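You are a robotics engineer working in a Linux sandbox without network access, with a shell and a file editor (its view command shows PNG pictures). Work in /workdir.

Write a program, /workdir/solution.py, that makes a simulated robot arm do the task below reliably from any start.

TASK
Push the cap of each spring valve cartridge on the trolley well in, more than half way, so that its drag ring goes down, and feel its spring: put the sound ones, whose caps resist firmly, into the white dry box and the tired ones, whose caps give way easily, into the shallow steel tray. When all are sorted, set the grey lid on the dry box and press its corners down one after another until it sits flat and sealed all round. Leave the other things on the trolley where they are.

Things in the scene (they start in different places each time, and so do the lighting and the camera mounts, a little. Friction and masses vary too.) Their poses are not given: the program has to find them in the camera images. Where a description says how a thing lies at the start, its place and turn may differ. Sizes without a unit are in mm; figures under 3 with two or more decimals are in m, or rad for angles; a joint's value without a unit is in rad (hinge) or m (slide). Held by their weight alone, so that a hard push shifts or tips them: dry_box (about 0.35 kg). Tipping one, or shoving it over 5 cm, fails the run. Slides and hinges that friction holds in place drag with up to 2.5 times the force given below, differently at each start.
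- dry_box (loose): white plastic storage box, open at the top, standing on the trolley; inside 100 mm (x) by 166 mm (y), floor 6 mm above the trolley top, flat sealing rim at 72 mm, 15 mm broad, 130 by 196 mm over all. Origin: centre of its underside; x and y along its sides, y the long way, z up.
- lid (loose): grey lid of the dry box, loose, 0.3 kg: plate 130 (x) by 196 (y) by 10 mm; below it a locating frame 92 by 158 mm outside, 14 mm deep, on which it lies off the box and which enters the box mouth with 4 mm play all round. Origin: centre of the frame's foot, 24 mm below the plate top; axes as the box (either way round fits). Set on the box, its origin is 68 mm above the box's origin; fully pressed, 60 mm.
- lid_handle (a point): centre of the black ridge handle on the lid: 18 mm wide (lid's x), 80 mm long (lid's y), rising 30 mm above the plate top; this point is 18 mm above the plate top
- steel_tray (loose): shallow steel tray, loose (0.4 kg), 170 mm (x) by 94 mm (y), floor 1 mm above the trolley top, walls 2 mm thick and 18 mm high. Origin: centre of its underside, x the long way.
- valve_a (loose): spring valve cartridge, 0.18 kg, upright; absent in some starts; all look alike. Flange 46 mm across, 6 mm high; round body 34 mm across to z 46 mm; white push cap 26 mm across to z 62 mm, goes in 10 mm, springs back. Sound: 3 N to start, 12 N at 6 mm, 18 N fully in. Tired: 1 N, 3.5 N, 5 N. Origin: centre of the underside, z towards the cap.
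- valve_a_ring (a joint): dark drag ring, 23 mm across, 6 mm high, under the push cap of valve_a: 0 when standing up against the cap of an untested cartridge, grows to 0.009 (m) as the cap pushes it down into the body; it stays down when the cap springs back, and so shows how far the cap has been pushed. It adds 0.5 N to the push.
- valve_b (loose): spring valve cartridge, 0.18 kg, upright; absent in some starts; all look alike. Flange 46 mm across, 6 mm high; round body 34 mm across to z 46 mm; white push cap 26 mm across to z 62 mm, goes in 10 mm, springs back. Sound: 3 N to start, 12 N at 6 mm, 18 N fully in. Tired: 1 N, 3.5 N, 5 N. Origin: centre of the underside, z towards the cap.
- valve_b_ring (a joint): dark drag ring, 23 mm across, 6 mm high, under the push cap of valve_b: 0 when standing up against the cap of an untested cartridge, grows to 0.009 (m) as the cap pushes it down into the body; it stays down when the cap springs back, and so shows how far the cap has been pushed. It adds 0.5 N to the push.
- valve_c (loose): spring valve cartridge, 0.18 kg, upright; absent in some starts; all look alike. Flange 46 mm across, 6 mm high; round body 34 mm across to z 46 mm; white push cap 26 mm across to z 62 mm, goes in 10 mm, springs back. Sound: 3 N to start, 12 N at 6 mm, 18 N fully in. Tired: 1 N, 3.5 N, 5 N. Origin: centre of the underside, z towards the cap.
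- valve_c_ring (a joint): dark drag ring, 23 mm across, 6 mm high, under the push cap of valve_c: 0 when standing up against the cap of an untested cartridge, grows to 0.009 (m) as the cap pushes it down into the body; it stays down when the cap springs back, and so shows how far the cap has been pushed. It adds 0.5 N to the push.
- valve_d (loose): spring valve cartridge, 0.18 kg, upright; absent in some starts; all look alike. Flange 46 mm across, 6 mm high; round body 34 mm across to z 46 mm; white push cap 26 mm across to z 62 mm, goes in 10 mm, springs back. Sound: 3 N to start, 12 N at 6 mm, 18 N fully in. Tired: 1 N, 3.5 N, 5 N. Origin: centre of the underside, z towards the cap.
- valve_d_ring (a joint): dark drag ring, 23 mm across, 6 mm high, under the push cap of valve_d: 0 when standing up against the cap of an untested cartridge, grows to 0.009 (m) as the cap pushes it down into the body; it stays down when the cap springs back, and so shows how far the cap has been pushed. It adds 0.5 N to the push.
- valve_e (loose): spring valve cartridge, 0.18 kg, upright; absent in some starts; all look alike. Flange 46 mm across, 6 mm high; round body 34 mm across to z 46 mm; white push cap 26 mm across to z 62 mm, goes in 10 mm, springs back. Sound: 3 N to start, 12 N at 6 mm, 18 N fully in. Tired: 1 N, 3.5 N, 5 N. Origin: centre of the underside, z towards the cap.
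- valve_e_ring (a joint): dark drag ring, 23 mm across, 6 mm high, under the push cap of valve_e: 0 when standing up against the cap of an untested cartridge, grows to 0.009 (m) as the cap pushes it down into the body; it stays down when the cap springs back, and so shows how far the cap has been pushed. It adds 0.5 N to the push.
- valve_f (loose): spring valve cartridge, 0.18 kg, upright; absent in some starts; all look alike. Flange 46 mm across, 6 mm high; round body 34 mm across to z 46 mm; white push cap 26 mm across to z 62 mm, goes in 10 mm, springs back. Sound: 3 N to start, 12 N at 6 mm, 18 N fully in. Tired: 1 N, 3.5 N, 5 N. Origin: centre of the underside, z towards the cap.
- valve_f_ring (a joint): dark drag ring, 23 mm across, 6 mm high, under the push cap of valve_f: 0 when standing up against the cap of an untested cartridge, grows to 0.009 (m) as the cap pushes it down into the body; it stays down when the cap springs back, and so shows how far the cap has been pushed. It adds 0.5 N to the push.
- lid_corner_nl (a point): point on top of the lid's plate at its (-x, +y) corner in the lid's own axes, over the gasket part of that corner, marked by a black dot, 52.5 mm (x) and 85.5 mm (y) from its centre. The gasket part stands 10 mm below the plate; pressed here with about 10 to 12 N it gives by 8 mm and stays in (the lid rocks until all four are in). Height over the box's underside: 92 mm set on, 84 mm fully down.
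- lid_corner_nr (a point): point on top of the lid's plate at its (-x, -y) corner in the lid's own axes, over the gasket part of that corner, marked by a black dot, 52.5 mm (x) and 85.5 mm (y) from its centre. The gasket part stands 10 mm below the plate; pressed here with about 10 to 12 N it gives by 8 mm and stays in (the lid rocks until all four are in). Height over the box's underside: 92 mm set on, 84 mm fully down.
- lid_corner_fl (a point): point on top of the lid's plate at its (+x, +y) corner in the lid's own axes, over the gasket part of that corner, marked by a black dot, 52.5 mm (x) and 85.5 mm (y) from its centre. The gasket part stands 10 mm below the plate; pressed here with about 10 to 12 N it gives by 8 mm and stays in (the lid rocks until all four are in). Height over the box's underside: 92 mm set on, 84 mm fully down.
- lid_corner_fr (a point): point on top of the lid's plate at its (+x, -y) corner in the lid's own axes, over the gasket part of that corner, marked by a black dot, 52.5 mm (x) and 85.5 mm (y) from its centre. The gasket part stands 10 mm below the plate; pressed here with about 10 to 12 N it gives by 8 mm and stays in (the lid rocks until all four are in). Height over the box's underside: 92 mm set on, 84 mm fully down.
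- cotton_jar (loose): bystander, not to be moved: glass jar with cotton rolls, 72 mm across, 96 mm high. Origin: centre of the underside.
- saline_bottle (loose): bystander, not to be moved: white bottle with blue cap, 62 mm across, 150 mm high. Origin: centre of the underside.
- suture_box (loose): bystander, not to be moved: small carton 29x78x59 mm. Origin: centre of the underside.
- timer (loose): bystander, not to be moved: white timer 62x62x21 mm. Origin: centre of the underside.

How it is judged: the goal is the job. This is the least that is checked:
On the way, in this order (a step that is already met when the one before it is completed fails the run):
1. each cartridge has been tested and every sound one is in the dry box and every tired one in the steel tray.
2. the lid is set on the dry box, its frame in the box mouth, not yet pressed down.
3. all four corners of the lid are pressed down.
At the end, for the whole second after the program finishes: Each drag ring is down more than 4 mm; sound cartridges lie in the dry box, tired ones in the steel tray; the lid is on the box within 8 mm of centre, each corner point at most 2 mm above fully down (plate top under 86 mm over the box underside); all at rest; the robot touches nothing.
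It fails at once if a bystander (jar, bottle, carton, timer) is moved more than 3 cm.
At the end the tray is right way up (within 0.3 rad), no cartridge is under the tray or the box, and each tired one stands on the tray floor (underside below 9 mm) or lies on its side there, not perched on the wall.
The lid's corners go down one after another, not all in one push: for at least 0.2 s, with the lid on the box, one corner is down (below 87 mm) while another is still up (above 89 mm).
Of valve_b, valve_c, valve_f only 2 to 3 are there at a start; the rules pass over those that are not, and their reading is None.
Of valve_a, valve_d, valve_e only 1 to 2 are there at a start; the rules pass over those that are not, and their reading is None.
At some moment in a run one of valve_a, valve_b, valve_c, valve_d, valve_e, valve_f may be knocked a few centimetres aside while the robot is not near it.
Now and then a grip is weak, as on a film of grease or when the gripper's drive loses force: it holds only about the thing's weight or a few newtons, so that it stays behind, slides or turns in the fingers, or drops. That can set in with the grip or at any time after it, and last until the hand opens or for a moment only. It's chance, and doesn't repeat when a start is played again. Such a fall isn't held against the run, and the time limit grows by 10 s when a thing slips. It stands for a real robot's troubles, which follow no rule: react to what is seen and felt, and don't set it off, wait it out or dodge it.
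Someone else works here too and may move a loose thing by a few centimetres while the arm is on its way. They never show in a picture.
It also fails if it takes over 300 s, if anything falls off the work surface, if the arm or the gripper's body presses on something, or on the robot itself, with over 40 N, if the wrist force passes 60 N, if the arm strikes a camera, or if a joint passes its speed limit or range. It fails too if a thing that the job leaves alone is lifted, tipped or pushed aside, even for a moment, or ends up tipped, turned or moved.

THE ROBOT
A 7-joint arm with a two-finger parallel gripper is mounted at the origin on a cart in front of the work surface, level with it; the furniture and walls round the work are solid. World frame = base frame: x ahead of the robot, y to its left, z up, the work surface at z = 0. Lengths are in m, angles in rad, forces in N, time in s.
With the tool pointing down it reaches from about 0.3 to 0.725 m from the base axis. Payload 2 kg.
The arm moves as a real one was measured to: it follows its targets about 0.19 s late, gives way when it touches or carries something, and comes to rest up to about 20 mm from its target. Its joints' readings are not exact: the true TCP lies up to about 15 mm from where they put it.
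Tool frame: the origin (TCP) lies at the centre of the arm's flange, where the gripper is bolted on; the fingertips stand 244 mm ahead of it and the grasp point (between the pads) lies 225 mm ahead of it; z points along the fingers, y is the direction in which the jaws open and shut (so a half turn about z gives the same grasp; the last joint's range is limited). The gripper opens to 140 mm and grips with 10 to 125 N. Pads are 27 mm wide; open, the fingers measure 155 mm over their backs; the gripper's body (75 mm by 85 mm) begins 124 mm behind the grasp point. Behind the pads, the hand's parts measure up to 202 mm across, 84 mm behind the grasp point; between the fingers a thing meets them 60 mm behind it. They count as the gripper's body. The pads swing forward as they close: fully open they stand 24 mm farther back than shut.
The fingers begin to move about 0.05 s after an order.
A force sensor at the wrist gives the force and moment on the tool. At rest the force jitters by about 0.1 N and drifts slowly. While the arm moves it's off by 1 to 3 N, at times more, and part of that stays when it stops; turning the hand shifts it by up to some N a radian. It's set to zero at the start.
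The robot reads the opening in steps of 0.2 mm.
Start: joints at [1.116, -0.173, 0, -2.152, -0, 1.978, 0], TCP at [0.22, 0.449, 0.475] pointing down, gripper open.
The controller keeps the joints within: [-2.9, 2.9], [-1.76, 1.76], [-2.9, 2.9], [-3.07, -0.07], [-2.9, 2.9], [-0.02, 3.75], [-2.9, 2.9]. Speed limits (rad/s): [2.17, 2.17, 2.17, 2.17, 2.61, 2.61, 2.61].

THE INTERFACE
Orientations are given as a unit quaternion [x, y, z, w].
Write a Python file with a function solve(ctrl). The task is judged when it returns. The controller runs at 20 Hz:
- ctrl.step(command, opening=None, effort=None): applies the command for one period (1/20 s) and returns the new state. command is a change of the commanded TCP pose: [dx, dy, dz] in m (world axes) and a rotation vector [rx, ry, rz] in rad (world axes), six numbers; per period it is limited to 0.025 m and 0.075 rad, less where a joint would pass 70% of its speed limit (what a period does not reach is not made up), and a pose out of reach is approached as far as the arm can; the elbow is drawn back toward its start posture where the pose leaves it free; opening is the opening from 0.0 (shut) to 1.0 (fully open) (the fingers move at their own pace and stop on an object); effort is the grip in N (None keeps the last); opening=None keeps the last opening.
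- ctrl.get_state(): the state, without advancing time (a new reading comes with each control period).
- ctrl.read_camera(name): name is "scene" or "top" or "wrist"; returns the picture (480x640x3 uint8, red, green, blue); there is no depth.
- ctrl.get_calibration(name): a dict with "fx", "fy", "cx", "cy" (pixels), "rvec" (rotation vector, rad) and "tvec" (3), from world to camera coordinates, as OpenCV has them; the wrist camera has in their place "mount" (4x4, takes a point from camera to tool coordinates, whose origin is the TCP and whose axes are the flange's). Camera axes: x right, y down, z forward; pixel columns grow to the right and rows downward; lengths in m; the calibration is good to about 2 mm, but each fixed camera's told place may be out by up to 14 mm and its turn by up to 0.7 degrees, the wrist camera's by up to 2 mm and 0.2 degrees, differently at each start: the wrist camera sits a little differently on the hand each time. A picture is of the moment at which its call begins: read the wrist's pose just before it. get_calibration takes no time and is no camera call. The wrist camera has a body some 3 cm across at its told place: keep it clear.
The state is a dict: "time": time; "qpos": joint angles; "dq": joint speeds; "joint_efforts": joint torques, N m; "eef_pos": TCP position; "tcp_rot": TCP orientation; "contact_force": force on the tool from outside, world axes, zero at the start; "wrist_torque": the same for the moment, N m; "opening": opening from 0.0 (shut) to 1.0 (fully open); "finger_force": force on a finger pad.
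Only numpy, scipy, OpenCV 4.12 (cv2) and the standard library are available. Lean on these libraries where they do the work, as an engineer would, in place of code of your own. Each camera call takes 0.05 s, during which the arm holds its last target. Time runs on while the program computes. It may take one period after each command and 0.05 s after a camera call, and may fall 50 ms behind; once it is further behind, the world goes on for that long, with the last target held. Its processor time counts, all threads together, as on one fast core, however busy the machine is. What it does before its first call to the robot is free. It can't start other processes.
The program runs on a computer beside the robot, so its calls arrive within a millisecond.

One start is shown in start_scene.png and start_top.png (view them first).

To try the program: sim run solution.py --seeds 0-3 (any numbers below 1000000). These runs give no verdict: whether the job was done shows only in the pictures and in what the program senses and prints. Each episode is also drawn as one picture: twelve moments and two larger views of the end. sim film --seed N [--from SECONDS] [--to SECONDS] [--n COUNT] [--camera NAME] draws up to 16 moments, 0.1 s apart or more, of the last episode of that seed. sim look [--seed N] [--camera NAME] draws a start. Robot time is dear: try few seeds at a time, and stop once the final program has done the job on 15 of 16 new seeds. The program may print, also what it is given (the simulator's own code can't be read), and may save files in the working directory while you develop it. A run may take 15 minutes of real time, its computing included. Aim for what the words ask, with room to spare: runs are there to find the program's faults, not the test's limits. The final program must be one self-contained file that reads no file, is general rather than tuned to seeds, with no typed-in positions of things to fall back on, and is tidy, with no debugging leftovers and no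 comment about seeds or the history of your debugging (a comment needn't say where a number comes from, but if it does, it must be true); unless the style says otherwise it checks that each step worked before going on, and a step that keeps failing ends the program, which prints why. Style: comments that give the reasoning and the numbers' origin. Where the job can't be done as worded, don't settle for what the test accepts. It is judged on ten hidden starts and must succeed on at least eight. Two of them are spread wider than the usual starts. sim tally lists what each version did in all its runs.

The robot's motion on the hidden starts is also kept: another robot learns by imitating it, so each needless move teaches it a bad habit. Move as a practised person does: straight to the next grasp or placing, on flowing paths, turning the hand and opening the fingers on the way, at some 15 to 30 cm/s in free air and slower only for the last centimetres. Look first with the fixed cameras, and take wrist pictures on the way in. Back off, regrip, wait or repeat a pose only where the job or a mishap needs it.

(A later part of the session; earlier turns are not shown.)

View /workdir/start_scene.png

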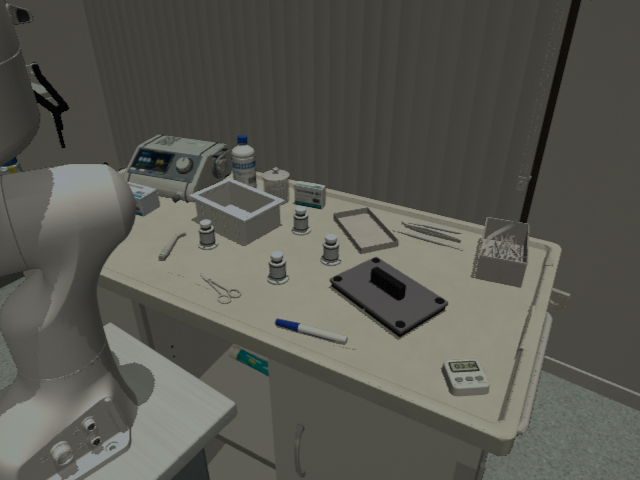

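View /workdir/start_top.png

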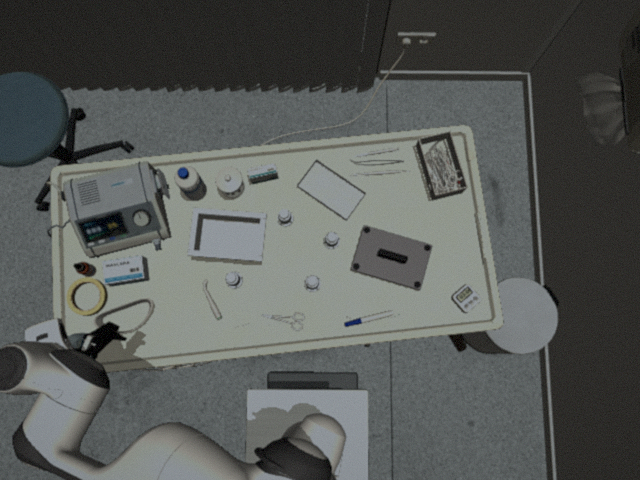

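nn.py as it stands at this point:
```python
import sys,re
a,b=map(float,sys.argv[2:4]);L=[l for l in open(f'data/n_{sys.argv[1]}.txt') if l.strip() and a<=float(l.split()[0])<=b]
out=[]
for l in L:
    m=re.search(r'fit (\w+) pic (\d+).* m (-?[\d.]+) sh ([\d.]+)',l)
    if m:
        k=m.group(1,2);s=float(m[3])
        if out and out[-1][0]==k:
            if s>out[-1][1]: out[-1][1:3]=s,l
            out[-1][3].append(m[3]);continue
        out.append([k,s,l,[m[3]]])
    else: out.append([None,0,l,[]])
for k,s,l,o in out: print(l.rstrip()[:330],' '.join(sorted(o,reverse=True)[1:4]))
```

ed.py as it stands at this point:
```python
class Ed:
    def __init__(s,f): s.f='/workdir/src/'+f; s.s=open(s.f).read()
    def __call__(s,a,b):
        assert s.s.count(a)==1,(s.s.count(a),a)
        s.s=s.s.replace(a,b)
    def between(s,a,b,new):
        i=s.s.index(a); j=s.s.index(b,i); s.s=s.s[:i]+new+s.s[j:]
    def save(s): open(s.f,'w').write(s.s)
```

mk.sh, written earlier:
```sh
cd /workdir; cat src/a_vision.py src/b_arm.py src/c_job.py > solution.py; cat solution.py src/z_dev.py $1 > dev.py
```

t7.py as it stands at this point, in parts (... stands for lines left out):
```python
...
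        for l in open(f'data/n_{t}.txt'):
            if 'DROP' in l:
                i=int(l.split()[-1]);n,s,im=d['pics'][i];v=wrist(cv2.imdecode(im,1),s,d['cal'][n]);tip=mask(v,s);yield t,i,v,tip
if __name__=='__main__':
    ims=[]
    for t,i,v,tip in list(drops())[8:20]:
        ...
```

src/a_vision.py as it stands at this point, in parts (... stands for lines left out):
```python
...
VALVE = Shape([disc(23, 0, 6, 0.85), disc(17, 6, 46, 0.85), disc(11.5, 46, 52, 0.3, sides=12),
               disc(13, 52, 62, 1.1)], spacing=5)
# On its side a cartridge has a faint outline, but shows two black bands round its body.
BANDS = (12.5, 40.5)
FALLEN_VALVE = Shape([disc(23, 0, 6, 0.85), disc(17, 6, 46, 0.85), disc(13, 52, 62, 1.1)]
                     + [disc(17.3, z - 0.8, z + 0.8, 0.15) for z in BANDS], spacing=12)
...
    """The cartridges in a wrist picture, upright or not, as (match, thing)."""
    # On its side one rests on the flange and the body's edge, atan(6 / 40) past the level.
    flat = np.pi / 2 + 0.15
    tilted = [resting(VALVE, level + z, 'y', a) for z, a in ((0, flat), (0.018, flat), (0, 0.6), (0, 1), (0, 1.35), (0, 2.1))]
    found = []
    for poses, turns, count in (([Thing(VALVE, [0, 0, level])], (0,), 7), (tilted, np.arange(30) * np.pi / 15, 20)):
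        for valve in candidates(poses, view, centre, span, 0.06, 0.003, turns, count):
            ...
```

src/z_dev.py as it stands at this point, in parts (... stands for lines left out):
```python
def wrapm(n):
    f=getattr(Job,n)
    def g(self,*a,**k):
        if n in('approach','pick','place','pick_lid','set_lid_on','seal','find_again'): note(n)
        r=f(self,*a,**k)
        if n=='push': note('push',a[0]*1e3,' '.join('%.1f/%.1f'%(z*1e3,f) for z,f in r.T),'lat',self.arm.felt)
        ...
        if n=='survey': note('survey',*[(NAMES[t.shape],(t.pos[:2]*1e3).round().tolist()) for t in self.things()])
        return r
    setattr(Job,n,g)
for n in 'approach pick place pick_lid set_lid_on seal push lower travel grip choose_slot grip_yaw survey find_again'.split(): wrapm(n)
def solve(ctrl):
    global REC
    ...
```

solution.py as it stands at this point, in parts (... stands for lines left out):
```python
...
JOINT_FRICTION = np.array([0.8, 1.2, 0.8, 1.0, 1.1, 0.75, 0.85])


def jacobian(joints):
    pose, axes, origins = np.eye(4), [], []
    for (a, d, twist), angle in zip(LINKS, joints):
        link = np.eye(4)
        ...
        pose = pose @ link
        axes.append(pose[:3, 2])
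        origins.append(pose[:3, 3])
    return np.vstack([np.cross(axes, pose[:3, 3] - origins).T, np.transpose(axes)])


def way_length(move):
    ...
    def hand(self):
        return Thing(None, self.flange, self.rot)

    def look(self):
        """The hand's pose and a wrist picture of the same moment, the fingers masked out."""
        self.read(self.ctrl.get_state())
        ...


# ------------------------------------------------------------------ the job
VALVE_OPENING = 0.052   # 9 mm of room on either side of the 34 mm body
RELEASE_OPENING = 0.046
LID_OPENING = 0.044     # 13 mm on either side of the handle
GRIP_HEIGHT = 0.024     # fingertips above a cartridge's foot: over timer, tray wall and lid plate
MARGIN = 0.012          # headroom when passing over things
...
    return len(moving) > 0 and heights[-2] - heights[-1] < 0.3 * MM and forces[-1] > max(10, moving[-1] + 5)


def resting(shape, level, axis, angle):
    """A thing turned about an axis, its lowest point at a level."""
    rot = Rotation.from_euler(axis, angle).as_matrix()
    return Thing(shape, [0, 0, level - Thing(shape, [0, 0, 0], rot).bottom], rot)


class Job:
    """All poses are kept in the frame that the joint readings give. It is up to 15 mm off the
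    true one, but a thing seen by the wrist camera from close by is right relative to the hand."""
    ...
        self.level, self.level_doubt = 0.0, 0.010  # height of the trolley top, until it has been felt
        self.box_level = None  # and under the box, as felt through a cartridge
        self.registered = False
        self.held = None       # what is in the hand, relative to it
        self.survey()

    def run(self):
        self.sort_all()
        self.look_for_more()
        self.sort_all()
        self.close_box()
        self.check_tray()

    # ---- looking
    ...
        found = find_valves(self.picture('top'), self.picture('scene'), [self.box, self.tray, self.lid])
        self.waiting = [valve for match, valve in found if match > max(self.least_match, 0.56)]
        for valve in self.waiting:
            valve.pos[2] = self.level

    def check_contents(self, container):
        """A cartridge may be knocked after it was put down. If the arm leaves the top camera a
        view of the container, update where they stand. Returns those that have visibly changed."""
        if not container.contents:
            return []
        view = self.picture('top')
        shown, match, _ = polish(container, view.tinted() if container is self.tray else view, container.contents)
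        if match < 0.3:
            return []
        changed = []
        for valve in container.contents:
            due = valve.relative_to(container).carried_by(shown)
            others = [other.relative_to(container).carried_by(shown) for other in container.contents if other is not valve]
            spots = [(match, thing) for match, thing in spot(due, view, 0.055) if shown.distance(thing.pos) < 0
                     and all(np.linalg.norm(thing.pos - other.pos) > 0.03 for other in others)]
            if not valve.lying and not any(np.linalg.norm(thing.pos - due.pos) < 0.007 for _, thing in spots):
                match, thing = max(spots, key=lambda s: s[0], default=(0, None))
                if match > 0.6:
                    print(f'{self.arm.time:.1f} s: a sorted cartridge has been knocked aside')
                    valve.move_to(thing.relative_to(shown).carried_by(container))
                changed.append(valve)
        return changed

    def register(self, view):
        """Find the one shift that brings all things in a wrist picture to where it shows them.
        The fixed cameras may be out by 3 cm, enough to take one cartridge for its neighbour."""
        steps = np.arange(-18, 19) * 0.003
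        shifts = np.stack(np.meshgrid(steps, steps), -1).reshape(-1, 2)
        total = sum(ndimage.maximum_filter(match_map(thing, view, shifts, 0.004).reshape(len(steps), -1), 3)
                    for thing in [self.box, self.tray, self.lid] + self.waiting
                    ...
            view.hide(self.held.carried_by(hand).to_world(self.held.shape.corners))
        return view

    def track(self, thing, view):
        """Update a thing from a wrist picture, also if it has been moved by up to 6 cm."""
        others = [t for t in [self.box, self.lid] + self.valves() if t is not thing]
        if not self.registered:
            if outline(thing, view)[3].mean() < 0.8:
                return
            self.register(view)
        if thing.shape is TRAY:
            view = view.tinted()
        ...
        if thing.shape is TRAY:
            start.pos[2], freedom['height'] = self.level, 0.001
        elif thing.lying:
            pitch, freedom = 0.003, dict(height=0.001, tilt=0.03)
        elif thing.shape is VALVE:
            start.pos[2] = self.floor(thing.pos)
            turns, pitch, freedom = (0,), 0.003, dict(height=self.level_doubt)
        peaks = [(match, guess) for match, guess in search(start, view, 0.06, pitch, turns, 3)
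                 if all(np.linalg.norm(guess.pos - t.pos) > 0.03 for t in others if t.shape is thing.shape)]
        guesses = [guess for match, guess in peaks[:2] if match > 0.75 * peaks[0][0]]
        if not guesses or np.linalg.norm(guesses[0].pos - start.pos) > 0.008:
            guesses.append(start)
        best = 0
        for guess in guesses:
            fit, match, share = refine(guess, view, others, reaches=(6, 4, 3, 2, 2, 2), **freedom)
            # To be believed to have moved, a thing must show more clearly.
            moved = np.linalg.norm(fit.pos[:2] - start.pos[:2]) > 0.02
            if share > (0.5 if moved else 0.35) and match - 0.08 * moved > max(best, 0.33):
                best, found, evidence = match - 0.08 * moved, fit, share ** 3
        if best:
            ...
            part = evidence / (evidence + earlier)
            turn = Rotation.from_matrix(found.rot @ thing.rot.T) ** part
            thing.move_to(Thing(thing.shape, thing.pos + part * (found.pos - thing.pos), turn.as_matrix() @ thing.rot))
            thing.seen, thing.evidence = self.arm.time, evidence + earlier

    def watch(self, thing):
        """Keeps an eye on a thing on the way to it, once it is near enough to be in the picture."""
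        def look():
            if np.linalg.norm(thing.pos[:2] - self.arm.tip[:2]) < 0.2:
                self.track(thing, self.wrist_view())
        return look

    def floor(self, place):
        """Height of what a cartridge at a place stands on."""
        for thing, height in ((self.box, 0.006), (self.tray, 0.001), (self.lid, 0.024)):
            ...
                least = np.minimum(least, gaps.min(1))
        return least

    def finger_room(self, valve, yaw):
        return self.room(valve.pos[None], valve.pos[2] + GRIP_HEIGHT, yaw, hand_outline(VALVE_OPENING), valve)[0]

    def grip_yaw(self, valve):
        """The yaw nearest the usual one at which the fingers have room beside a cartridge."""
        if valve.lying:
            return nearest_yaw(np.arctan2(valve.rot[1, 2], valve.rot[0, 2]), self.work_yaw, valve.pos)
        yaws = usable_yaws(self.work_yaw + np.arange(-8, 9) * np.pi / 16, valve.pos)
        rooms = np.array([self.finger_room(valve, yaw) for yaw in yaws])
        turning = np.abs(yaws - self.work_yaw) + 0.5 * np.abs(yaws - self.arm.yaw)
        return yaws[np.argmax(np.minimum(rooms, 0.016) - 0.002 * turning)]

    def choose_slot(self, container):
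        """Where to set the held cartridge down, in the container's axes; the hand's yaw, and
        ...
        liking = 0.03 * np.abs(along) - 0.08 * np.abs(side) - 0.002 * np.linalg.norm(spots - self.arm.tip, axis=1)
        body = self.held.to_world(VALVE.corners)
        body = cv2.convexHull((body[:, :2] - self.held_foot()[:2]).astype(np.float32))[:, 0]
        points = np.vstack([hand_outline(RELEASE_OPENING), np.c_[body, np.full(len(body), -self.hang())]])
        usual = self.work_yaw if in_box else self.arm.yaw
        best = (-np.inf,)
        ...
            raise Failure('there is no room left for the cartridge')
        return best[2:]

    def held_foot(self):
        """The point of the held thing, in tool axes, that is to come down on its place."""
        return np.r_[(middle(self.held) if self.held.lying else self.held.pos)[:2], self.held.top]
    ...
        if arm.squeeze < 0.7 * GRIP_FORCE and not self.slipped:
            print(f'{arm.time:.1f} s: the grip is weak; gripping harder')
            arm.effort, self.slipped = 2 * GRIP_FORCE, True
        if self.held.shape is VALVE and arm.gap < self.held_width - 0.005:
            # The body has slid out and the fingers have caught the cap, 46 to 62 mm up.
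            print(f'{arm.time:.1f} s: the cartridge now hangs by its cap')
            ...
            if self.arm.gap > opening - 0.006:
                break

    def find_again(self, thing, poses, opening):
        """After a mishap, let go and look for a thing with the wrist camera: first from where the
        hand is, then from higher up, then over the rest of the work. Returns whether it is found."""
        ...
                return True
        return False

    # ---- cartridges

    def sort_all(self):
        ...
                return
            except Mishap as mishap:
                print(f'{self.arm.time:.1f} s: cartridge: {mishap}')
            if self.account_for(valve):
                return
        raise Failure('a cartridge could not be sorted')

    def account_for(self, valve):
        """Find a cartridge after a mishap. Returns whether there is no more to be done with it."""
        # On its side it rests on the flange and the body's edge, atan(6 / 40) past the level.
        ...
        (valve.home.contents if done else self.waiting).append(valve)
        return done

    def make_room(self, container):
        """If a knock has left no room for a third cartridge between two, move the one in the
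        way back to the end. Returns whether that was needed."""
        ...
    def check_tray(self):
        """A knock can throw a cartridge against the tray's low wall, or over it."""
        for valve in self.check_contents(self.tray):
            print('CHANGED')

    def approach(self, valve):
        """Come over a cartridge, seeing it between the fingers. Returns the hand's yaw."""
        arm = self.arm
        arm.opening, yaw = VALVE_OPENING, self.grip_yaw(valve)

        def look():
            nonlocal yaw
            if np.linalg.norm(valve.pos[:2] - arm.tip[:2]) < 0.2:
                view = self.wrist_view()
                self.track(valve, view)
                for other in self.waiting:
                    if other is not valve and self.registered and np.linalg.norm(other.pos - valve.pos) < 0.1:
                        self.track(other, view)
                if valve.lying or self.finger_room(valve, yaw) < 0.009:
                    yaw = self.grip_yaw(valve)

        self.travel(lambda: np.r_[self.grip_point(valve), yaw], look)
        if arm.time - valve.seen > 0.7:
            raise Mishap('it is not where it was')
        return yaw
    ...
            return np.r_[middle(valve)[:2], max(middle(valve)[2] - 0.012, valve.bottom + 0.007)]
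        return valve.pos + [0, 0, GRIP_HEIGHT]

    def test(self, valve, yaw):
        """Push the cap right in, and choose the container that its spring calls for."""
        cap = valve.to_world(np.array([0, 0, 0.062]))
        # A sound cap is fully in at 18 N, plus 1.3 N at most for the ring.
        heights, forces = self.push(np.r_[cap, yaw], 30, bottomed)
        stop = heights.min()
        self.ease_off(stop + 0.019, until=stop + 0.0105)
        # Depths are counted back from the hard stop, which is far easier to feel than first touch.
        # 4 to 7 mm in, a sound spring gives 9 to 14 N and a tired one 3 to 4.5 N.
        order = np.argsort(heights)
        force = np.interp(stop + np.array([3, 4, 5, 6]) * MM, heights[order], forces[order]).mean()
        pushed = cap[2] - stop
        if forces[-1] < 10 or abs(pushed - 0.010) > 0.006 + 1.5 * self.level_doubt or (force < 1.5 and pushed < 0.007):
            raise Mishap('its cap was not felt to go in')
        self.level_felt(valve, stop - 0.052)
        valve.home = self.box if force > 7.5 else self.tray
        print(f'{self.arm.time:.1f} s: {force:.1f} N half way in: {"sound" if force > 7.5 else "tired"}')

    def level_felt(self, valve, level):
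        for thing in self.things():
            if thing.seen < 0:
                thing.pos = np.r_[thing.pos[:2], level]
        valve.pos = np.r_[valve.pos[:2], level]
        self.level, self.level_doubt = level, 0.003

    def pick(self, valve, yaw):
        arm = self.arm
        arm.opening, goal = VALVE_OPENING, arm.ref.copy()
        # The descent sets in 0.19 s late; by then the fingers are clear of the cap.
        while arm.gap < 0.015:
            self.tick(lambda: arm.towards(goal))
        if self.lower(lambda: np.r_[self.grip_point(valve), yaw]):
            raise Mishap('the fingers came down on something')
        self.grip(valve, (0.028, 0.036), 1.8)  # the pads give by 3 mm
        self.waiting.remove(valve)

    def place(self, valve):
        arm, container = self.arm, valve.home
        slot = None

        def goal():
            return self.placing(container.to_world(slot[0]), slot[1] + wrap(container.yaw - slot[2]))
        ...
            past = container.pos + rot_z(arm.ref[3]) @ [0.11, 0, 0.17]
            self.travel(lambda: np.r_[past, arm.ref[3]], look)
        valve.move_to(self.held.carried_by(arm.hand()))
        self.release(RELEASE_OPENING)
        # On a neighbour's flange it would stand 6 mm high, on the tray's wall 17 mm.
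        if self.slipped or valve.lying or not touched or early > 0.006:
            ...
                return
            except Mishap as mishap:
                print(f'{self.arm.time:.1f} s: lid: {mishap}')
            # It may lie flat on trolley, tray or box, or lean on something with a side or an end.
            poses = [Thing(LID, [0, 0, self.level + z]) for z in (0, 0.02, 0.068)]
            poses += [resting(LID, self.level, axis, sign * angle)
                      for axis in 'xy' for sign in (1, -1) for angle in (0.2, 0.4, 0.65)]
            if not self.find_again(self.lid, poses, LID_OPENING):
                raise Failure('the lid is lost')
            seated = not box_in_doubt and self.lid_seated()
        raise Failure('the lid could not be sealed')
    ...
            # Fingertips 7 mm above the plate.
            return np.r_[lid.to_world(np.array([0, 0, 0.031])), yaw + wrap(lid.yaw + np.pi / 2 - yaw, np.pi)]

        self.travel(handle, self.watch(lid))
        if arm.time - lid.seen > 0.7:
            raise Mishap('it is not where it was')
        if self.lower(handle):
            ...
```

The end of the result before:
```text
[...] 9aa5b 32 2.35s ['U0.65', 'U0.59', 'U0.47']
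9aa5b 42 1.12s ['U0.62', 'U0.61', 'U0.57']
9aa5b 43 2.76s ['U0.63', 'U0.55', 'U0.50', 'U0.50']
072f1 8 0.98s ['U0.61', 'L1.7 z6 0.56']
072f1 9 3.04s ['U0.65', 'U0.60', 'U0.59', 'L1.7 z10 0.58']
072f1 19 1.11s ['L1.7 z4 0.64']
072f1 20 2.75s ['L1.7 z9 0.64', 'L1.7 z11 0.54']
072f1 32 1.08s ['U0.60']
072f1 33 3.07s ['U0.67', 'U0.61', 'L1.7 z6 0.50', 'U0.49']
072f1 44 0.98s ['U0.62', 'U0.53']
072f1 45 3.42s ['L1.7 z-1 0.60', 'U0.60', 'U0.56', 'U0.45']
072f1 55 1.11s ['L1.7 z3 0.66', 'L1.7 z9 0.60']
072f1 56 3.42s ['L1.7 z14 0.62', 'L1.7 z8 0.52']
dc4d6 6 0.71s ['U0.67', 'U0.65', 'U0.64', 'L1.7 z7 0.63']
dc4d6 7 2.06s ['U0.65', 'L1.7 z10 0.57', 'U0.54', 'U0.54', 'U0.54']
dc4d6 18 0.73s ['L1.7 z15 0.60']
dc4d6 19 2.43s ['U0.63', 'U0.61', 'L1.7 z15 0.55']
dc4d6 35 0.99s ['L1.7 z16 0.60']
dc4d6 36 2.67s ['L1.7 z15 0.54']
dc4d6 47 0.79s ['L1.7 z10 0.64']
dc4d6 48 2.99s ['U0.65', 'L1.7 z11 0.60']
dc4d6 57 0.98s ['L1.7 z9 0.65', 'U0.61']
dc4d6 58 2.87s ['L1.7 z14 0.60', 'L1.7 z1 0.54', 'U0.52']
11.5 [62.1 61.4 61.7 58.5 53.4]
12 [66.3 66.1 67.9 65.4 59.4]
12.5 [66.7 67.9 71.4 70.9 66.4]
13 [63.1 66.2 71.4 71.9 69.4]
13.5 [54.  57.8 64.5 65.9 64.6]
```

```bash
cd /workdir; sed -i 's/^BANDS = (12.5, 40.5)/BANDS = (13, 41)/' src/a_vision.py; cat > t9.py <<'E'
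exec(open('t7.py').read().split("if __name__")[0])
for t,i,v,tip in drops():
  if (t,i)==('dc4d6',35):
    px=np.array([[215,190]])*640/420
    out=[]
    for z in(.01,.02,.03,.04,.05,.06):
      for a in (.6,.8,1,1.2,1.4,1.72):
        p=resting(VALVE,z,'y',a); r=v.rays(px)[0]; q=v.pos+r*(middle(p)[2]-v.pos[2])/r[2]; p.pos[:2]+=q[:2]
        m0,g=search(p,v,.045,.003,np.arange(30)*np.pi/15)[0]
        g,m,sh=polish(g,v,(),height=.008,tilt=.15,reaches=(5,4,3,2,2,2)); out.append((m,m0,z,a,g,band_map(g,v,np.zeros((1,2)),1.5)[0]))
    out=[o for o in sorted(out,key=lambda o:-o[0]) if np.linalg.norm(v.project(middle(o[4]))-px)<30]
    for m,m0,z,a,g,b in out[:8]: print('%.2f %.2f'%(m,m0),z,a,'%.2f %.3f b %.2f'%(np.arccos(g.rot[2,2]),g.bottom,b))
    save('z',[draw(v,[out[0][4]])],1)
E
python3 t9.py
```

View /workdir/pics/z.png

```text
0.47 0.43 0.05 1.2 1.13 0.043 b 0.44
0.46 0.50 0.03 1.2 1.14 0.040 b 0.43
0.45 0.35 0.05 1 1.13 0.043 b 0.42
0.45 0.60 0.04 1.2 1.13 0.042 b 0.42
0.40 0.64 0.03 1.72 1.79 0.034 b 0.30
0.38 0.59 0.04 1.72 1.80 0.037 b 0.33
0.38 0.33 0.04 1 1.11 0.046 b 0.27
0.37 0.54 0.06 1 1.00 0.059 b 0.35
```

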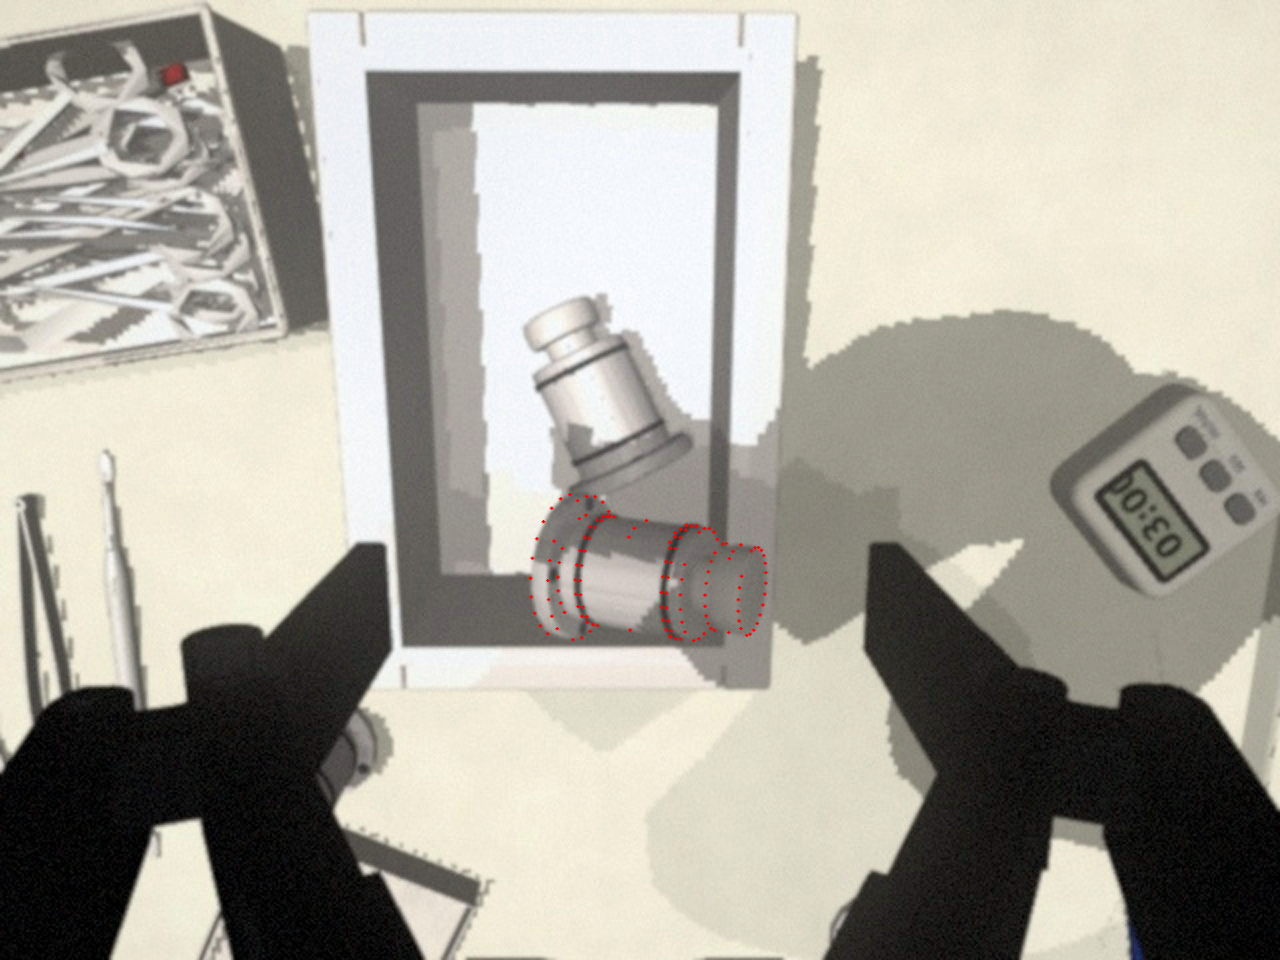

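```bash
cd /workdir; grep -B3 'spot pic' data/n_{6a4c9,f5788,7084f,695f6,b6056,e10ce}.txt | grep -E 'spot|top' | cut -c1-190
```

```text
data/n_b6056.txt-66.62    fit box pic 66 top [ 585.3 -345.8   10.1] yaw 3.109 [-8.1  4.7] m 0.45 sh 1.00 tip [480.  -20.3  72.3]
data/n_b6056.txt:66.62 spot pic 66 [(0.79, [-3.0, 0.0])]
data/n_b6056.txt-74.47    fit tray pic 76 top [553.8 275.4   5.7] yaw 2.948 [-3.7 -2.3] m 0.69 sh 1.00 tip [ 523.3 -114.2   70.3]
data/n_b6056.txt:74.47 spot pic 76 [(0.64, [-3.0, 5.0])]
data/n_b6056.txt-81.47    fit box pic 86 top [ 584.2 -346.1   10.4] yaw 3.081 [-15.6  10.3] m 0.49 sh 0.98 tip [513.1 153.   70.5]
data/n_b6056.txt:81.47 spot pic 86 [(0.82, [0.0, 0.0])]
data/n_b6056.txt:81.47 spot pic 86 [(0.56, [6.0, -0.0])]
data/n_b6056.txt-103.08    fit tray pic 108 top [553.7 274.7   8.8] yaw 2.950 [-6.  -5.1] m 0.68 sh 1.00 tip [ 516.6 -433.8  149.8]
data/n_b6056.txt:103.08 spot pic 108 [(0.68, [-0.0, 0.0])]
data/n_b6056.txt:103.08 spot pic 108 [(0.75, [3.0, 0.0])]
grep: data/n_6a4c9.txt: No such file or directory
grep: data/n_f5788.txt: No such file or directory
grep: data/n_7084f.txt: No such file or directory
grep: data/n_e10ce.txt: No such file or directory
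```

```bash
cd /workdir; python3 nn.py 695f6 0 100 | grep -v '   fit' | cut -c1-150
```

```text
0.92 valves [(0.83, [638.0, -244.0]), (0.81, [614.0, -135.0]), (0.71, [496.0, -25.0]), (0.5, [739.0, 135.0]), (0.42, [755.0, 92.0])] 
1.07 survey ('box', [452.0, -162.0]) ('tray', [472.0, 218.0]) ('lid', [628.0, 35.0]) ('bottle', [704.0, 270.0]) ('jar', [597.0, 317.0]) ('jar', [717.0
1.07 approach 
1.07 grip_yaw 1.5038125150151052 
3.57 travel None err [ -9.6   8.   76.3 -11.7] 
4.52 push [ 506.8  -29.7   62.6 1503.8] 100.9/0.0 95.6/-0.8 93.9/-0.1 91.7/0.1 88.8/0.2 85.3/-0.4 81.5/-0.4 77.5/-0.9 73.6/0.1 70.0/-0.3 66.9/5.9 65.3
5.07 pick 
5.92 lower False err [-1.8  0.5 -1.7  0.5] 
6.12 grip gap 31.2 [ -0.3   0.3 266.3] 
6.12 place 
6.12 choose_slot (array([ 0., 50.,  6.]), np.float64(1.5038125150151052)) 
7.57 travel None err [ 2.1  8.6 94.   1.5] 
8.52 lower True err [-0.4  1.3  1.6  0.4] 
8.62 approach 
8.62 grip_yaw 1.5038125150151052 
10.07 travel None err [-12.2   1.3  52.9  -1.8] 
10.77 push [ 624.8 -144.    68.9 1503.8] 83.8/0.0 82.4/-0.7 81.6/-0.1 80.8/0.2 79.5/-0.2 77.8/0.2 75.6/0.2 73.0/0.1 70.2/1.9 67.6/2.5 65.5/3.8 63.8/4.
11.37 pick 
12.22 lower False err [-1.9  0.5 -0.7  1. ] 
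12.42 grip gap 31.0 [ -0.2   0.1 267.6] 
12.42 place 
12.42 choose_slot (array([-42.,   0.,   1.]), np.float64(1.5046295935277656)) 
14.62 travel None err [  1.7 -10.8  51.5   6.7] 
15.32 lower True err [-0.8 -1.8 -1.5 -0.5] 
15.42 approach 
15.42 grip_yaw 1.5038125150151052 
18.02 travel None err [-4.7  5.9 55.1 -1.5] 
19.02 push [ 647.5 -255.7   71.3 1503.8] 88.5/0.0 86.5/-0.3 85.0/0.2 83.5/0.5 81.8/0.5 79.9/0.1 77.8/0.5 75.5/0.6 72.9/0.7 70.3/5.2 69.2/7.1 68.9/8.1 
19.62 pick 
20.47 lower False err [-0.4  0.5 -0.7  0.5] 
20.67 grip gap 31.2 [ -0.7  -1.  267.6] 
20.67 place 
20.67 choose_slot (array([  0., -52.,   6.]), np.float64(1.5038125150151052)) 
22.12 travel None err [ 9.2 -0.2 98.7 -0.7] 
23.02 lower True err [-0.2  0.3  3.2 -0.6] 
23.22 valves [(0.5, [751.0, 130.0])] 
23.22 pick_lid 
25.17 travel None err [-6.6 -7.5 46.8  1.8] 
25.77 lower False err [-0.3 -0.1  0.5 -0.7] 
26.02 grip gap 16.2 [  0.6  -0.6 275.9] 
26.02 set_lid_on 
28.07 travel None err [ 5.2  6.  33.6 -1.5] 
29.12 lower True err [-0.2  0.4 -2.3  0.1] 
29.27 seal 
30.42 travel None err [ 4.2 -9.7 47.1  5.3] 
31.42 push [ 415.2  -86.3   98.1 1488.7] 139.7/0.0 136.5/0.3 132.8/-0.3 128.7/0.4 124.2/-0.0 119.9/-0.2 115.7/-0.4 111.7/-0.4 107.9/-0.2 104.5/-0.1 10
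32.72 travel None err [-12.2   1.5  22.8   1.4] 
33.62 push [ 516.8  -94.8   98.1 1488.7] 116.4/0.0 114.3/-2.3 113.1/-1.3 112.2/-0.9 111.0/-1.5 109.8/-0.6 108.4/-0.4 106.5/-0.6 104.2/-0.6 101.5/-0.7 
35.17 travel None err [ 1.6 10.1 25.6 -0.7] 
36.07 push [ 503.1 -258.2   98.1 1488.7] 120.9/0.0 120.0/-0.2 119.0/0.4 117.4/0.7 115.3/0.7 113.0/1.0 110.1/0.8 107.0/0.4 103.7/0.6 100.4/3.3 98.5/7.9
37.37 travel None err [ 9.6 -0.  25.2 -0.6] 
38.22 push [ 401.5 -249.7   98.1 1488.7] 119.5/0.0 119.2/0.0 118.9/0.1 117.8/0.9 115.8/-0.3 113.4/-0.1 110.5/-0.4 107.4/-0.5 104.1/0.1 100.7/-0.2 97.9
39.17 probe
```

```bash
cd /workdir; cat > e5.py <<'E'
from ed import Ed
e=Ed('a_vision.py')
e("""    tilted = [resting(VALVE, level + z, 'y', a) for z, a in ((0, flat), (0.018, flat), (0, 0.6), (0, 1), (0, 1.35), (0, 2.1))]
""","""    tilted = [resting(VALVE, level, 'y', angle) for angle in (0.6, 1, 1.35, flat, 2.1)]
    tilted += [resting(VALVE, level + 0.025, 'y', angle) for angle in (1.2, flat)]  # on top of something
""")
e.save()
e=Ed('c_job.py')
e("""VALVE_OPENING = 0.052   # 9 mm of room on either side of the 34 mm body
RELEASE_OPENING = 0.046
""","""BODY, LENGTH = 0.034, 0.062  # of a cartridge
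GRIP_ROOM = 0.018       # 9 mm on either side of it before the grip
RELEASE_ROOM = 0.012    # and 6 mm when letting go, where room is short
""")
e.between("def resting(","class Job:",'''def grip_span(valve, yaw):
    """The size of a cartridge between the fingers: a lying one may be taken end to end."""
    along, between = np.abs(valve.rot[:2, 2] @ rot_z(yaw)[:2, :2])
    return LENGTH if valve.lying and between > along else BODY


''')
e("""        self.held = None       # what is in the hand, relative to it
""","""        self.held = None       # what is in the hand, relative to it
        self.held_width, self.slipped = 0.0, False
""")
e("""        self.look_for_more()
        self.sort_all()
        self.close_box()
""","""        self.look_for_more()
        self.check_tray()
        self.close_box()
""")
e("""            valve.pos[2] = self.level

""","""            valve.pos[2] = self.level
        self.sort_all()

""")
e.between("    def check_contents(","    def register(",'''    def check_contents(self, container):
        """A cartridge may be knocked after it was put down. If the arm leaves the top camera a
        view of the container, update where they stand. Returns those that are in doubt."""
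        upright = [valve for valve in container.contents if not valve.lying]
        if not upright:
            return []
        view = self.picture('top')
        if any(self.arm.hides(valve.pos, view.pos) for valve in upright):
            return []
        shown, match, _ = polish(container, view.tinted() if container is self.tray else view, container.contents)
        if match < 0.3:
            return []
        due = [valve.relative_to(container).carried_by(shown) for valve in upright]
        spots = best_first([(match, thing) for valve in due for match, thing in spot(valve, view, 0.055)
                            if shown.distance(thing.pos) < 0], 0.035)
        strays = [thing for match, thing in spots
                  if match > 0.6 and all(np.linalg.norm(thing.pos - valve.pos) > 0.01 for valve in due)]
        doubtful = []
        for valve, place in zip(upright, due):
            if not any(np.linalg.norm(thing.pos - place.pos) <= 0.01 for _, thing in spots):
                if strays:
                    print(f'{self.arm.time:.1f} s: a sorted cartridge has been knocked aside')
                    valve.move_to(strays[0].relative_to(shown).carried_by(container))
                if not strays or not self.belongs(valve):
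                    doubtful.append(valve)
        return doubtful

''')
e('''    def track(self, thing, view):
        """Update a thing from a wrist picture, also if it has been moved by up to 6 cm."""''','''    def track(self, thing, view, least=0.33):
        """Update a thing from a wrist picture, also if it has been moved by up to 6 cm.
        Returns whether it was seen with a match above `least`."""''')
e("""            if outline(thing, view)[3].mean() < 0.8:
                return
""","""            if outline(thing, view)[3].mean() < 0.8:
                return False
""")
e("""            pitch, freedom = 0.003, dict(height=0.001, tilt=0.03)
""","""            over_floor = thing.bottom - self.floor(middle(thing))
            start.pos[2] -= over_floor * (abs(over_floor) < 0.012)
            pitch, least, freedom = 0.003, 0.42, dict(height=0.001, tilt=0.03)
""")
e("""        guesses = [guess for match, guess in peaks[:2] if match > 0.75 * peaks[0][0]]
""","""        guesses = [guess for match, guess in peaks[:2] if match > 0.75 * peaks[0][0]]
        if thing.lying:
            guesses = [search(guess, view, 0.008, 0.002)[0][1] for guess in guesses]
""")
e("max(best, 0.33)","max(best, least)")
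e("""            thing.seen, thing.evidence = self.arm.time, evidence + earlier
""","""            thing.seen, thing.evidence = self.arm.time, evidence + earlier
        return best > 0
""")
e.between("    def watch(","    def floor(","")
e.between("    def finger_room(","        yaws = usable_yaws(self.work_yaw + np.arange(-8, 9)",'''    def finger_room(self, valve, yaw):
        point = self.grip_point(valve)
        return self.room(point[None], point[2], yaw, hand_outline(grip_span(valve, yaw) + GRIP_ROOM), valve)[0]

    def grip_yaw(self, valve):
        """The yaw nearest the usual one at which the fingers have room beside a cartridge."""
        if valve.lying:
            axis = np.arctan2(valve.rot[1, 2], valve.rot[0, 2])
            by_body, by_ends = (nearest_yaw(axis + turn, self.work_yaw, valve.pos) for turn in (0, np.pi / 2))
            roomy = self.finger_room(valve, by_body) > min(0.004, self.finger_room(valve, by_ends))
            return by_body if roomy and valve.home else by_ends
''')
e("hand_outline(RELEASE_OPENING), np.c_","hand_outline(self.release_opening()), np.c_")
e("""    def held_foot(self):""","""    def release_opening(self):
        return (LENGTH if self.held_width > 0.04 else BODY) + RELEASE_ROOM

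    def held_foot(self):""")
e("if self.held.shape is VALVE and arm.gap <","if self.held.shape is VALVE and not self.held.lying and arm.gap <")
e.between("    def find_again(","    # ---- cartridges",'''    def break_off(self, opening):
        """After a mishap: stop where the hand is, and let go."""
        arm = self.arm
        arm.ref, arm.velocity = np.r_[arm.tip[:2], max(arm.tip[2], arm.ref[2]), arm.ref[3]], np.zeros(4)
        self.release(max(opening, arm.opening))

    def find_again(self, thing, finder, place):
        """Look for a lost thing with the wrist camera: from just above a place, then from higher
        up, then over the rest of the work. Returns whether it is found."""
        arm = self.arm
        others = [t for t in [self.box] + self.valves() if t is not thing]
        stands = [(place, 0.14, 0.12), (place, 0.24, 0.24)]
        if thing.seen > 0:
            stands += [(t.pos, 0.24, 0.24) for t in (self.box, self.tray, self.lid)]
        for place, height, span in stands:
            self.travel(lambda: np.r_[place[:2], self.level + height, arm.ref[3]])
            arm.opening = 0.11  # out of the camera's way
            self.pause(0.4)
            for _, found in finder(self.wrist_view(), arm.tip, span, self.level + 0.002, others[:1]):
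                if all(np.linalg.norm(middle(found) - middle(t)) > 0.03 for t in others if t.shape is thing.shape):
                    thing.move_to(found)
                    # It may still be rocking or rolling; and a second picture confirms it.
                    for _ in range(30):
                        before, thing.evidence = thing.pos, 0.0
                        self.pause(0.1)
                        if not self.track(thing, self.wrist_view()):
                            break
                        if np.linalg.norm(thing.pos[:2] - before[:2]) < 0.002:
                            return True
        return False

''')
e("""            if self.account_for(valve):
                return
""","""            self.break_off(BODY + RELEASE_ROOM)
            if self.account_for(valve, self.arm.tip):
                return
""")
e.between("    def account_for(","    def make_room(",'''    def account_for(self, valve, place):
        """Find a cartridge that went astray near a place. Returns whether there is no more to
        be done with it."""
        arm = self.arm
        self.travel(lambda: np.r_[place[:2], self.level + 0.09, arm.ref[3]])
        # Most often it simply stands where it was last known to be.
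        valve.evidence, before = 0.0, valve.pos
        found = (np.linalg.norm((valve.pos - place)[:2]) < 0.07 and self.track(valve, self.wrist_view(), least=0.45)
                 or self.find_again(valve, find_fallen_valves, place))
        for group in (self.waiting, self.box.contents, self.tray.contents):
            if valve in group:
                group.remove(valve)
        if not found:
            if valve.seen > 0:
                raise Failure('a cartridge is lost')
            print('what the fixed cameras took for a cartridge is not there')
            return True
        if np.linalg.norm((valve.pos - before)[:2]) > 0.03 and any(
                other.home is not valve.home and np.linalg.norm(other.pos - valve.pos) < 0.07 for other in self.valves()):
            valve.home = None  # it may have changed places with its neighbour: test it again
        done = valve.home is not None and self.belongs(valve)
        print(f'{arm.time:.1f} s: found it {"lying" if valve.lying else "upright"}' + ', in its place' * int(done))
        (valve.home.contents if done else self.waiting).append(valve)
        return done

''')
e("""            print('CHANGED')
""","""            print(f'{self.arm.time:.1f} s: a cartridge does not show in the tray; looking closer')
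            self.arm.opening = BODY + GRIP_ROOM
            self.account_for(valve, valve.pos)
            self.sort_all()
""")
e("""        arm.opening, yaw = VALVE_OPENING, self.grip_yaw(valve)
""","""        yaw = self.grip_yaw(valve)
        arm.opening = grip_span(valve, yaw) + GRIP_ROOM
""")
e("""                    yaw = self.grip_yaw(valve)

""","""                    yaw = self.grip_yaw(valve)
                    arm.opening = grip_span(valve, yaw) + GRIP_ROOM

""")
e.between("    def test(","    def level_felt(",'''    def test(self, valve, yaw):
        """Push the cap right in, and choose the container that its spring calls for."""
        places, forces = self.squeeze_cap(valve, yaw) if valve.lying else self.press_cap(valve, yaw)
        # Depths are counted back from the hard stop at 10 mm, which is far easier to feel than
        # first touch. 4 to 7 mm in, a sound spring gives 9 to 14 N and a tired one 3 to 4 N.
        order = np.argsort(places)
        force = np.interp(places.min() + np.array([3, 4, 5, 6]) * MM, places[order], forces[order]).mean()
        if force < 1:
            raise Mishap('no spring was felt')
        valve.home = self.box if force > 7.5 else self.tray
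        print(f'{self.arm.time:.1f} s: {force:.1f} N half way in: {"sound" if force > 7.5 else "tired"}')

    def press_cap(self, valve, yaw):
        """Press an upright cartridge's cap to its stop. Returns fingertip heights and forces."""
        cap = valve.to_world(np.array([0, 0, LENGTH]))
        # A sound cap is fully in at 18 N, plus 1.3 N at most for the ring.
        heights, forces = self.push(np.r_[cap, yaw], 30, bottomed)
        stop = heights.min()
        self.ease_off(stop + 0.019, until=stop + 0.0105)
        if forces[-1] < 10 or abs(cap[2] - stop - 0.010) > 0.006 + 1.5 * self.level_doubt:
            raise Mishap('its cap was not felt to go in')
        if all(thing.distance(valve.pos) > 0 for thing in (self.box, self.tray, self.lid)):
            self.level_felt(valve, stop - 0.052)
        return heights, forces

    def squeeze_cap(self, valve, yaw):
        """A cartridge that has fallen over is squeezed end to end instead. Returns gaps and forces."""
        arm = self.arm
        if self.lower(lambda: np.r_[self.grip_point(valve), yaw]):
            raise Mishap('the fingers came down on something')
        trace = []
        while arm.squeeze < 28 and arm.opening > 0.03:
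            arm.opening -= MM
            self.pause(PERIOD)
            trace.append((arm.gap, arm.squeeze))
        if not 0.046 < arm.gap < 0.055:
            raise Mishap('its cap was not felt to go in')
        return np.transpose(trace)

''')
e("""        arm.opening, goal = VALVE_OPENING, arm.ref.copy()
""","""        span, goal = grip_span(valve, yaw), arm.ref.copy()
        arm.opening = span + GRIP_ROOM
""")
e("""        self.grip(valve, (0.028, 0.036), 1.8)  # the pads give by 3 mm
""","""        # The pads give by 3 mm, and the cap, if it is between them, by 10 mm.
        self.grip(valve, (0.028, 0.036) if span == BODY else (0.045, 0.055), 1.8)
""")
e("self.release(RELEASE_OPENING)","self.release(self.release_opening())")
e.between("            # It may lie flat on trolley","                raise Failure('the lid is lost')","""            self.break_off(LID_OPENING)
            if not self.find_again(self.lid, find_fallen_lid, self.lid.pos if box_in_doubt else self.arm.tip):
""")
e("""        self.travel(handle, self.watch(lid))
""","""        def look():
            if np.linalg.norm(lid.pos[:2] - arm.tip[:2]) < 0.2:
                self.track(lid, self.wrist_view())

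        self.travel(handle, look)
""")
e.save()
e=Ed('b_arm.py')
e("""    def look(self):""",'''    def hides(self, point, eye):
        """Whether the hand or the arm may be in the line of sight from a camera to a point."""
        bones = np.vstack([skeleton(self.joints)[1][2:], self.tip])
        limbs = np.linspace(bones[:-1], bones[1:], 8).reshape(-1, 3) - point
        return np.linalg.norm(np.cross(limbs, eye - point), axis=1).min() < 0.12 * np.linalg.norm(eye - point)

    def look(self):''')
e("""def jacobian(joints):
""",'''def skeleton(joints):
    """The joints' axes and a point on each, the last being the flange."""
''')
e("""    return np.vstack([np.cross(axes, pose[:3, 3] - origins).T, np.transpose(axes)])
""","""    return np.array(axes), np.array(origins)


def jacobian(joints):
    axes, origins = skeleton(joints)
    return np.vstack([np.cross(axes, origins[-1] - origins).T, axes.T])
""")
e.save()
E
python3 e5.py
cat > src/drop2.py <<'E'
# dev only: let the first and third cartridge and the lid fall during the carry
_grip=Job.grip; ST=dict(t=None,n=0)
def grip(self,thing,*a):
    _grip(self,thing,*a); ST['t']=None
    if thing.shape is LID:
        if 'lid' not in ST: ST['lid']=1; ST['t']=self.arm.time+LIDT
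    elif id(thing) not in ST:
        ST[id(thing)]=1; d=DELAYS[ST['n']]; ST['n']+=1
        if d: ST['t']=self.arm.time+d
Job.grip=grip
def HOOK(s,a):
    if ST['t'] and s.job.held and 0<s.job.arm.time-ST['t']<.3: return (a[0],.45,a[2])
    return a
DELAYS=[.75,0,.6,0,0];LIDT=.45
E
sed -i "s/'seal','find_again'/'seal','find_again','account_for','check_contents'/; s/survey find_again'/survey find_again account_for check_contents'/" src/z_dev.py
sh mk.sh src/drop2.py; grep -n "VALVE_OPENING\|RELEASE_OPENING\|find_fallen(" solution.py; sim run dev.py --seeds 8-9
```

```text
seed 8: ran (38.33 s, 11.08 s of it while the program computed)
  peaks (forces smoothed over 0.04 s; joint_speed as a share of its limit): {'wrist_N': 28.88, 'joint_speed': 0.67}; upsets: ['valve_d knocked at 17.2 s']
  printed:
    4.5 s: 11.9 N half way in: sound
    6.4 s: the grip is weak; gripping harder
    6.9 s: the cartridge now hangs by its cap
    6.9 s: cartridge: it slipped from the fingers
    15.2 s: found it lying
    18.1 s: cartridge: it is not where it was
    STOP a cartridge is lost
    tag 072f1
seed 9: ran (52.37 s, 3.67 s of it while the program computed)
  peaks (forces smoothed over 0.04 s; joint_speed as a share of its limit): {'wrist_N': 29.12, 'joint_speed': 0.61}; upsets: ['valve_b was moved 22 mm at 2.5 s', 'valve_f knocked at 43.2 s']
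  printed:
    5.1 s: 11.5 N half way in: sound
    7.0 s: the grip is weak; gripping harder
    7.5 s: the cartridge now hangs by its cap
    7.5 s: cartridge: it slipped from the fingers
    13.1 s: found it lying
    19.5 s: cartridge: setting it down did not feel right
    20.1 s: found it lying, in its place
    22.8 s: 11.4 N half way in: sound
    30.1 s: 3.9 N half way in: tired
    31.9 s: the grip is weak; gripping harder
    32.3 s: the cartridge now hangs by its cap
    32.4 s: cartridge: it slipped from the fingers
    34.4 s: found it lying
    38.4 s: cartridge: setting it down did not feel right
    39.1 s: found it lying, in its place
    41.7 s: 11.1 N half way in: sound
    46.6 s: cartridge: setting it down did not feel right
    47.3 s: found it lying, in its place
    STOP there is no room left for the cartridge
    tag dc4d6
seed 8 drawn, picture: /workdir/pics/film_42_8.png
seed 9 drawn, picture: /workdir/pics/film_42_9.png
2 run
```

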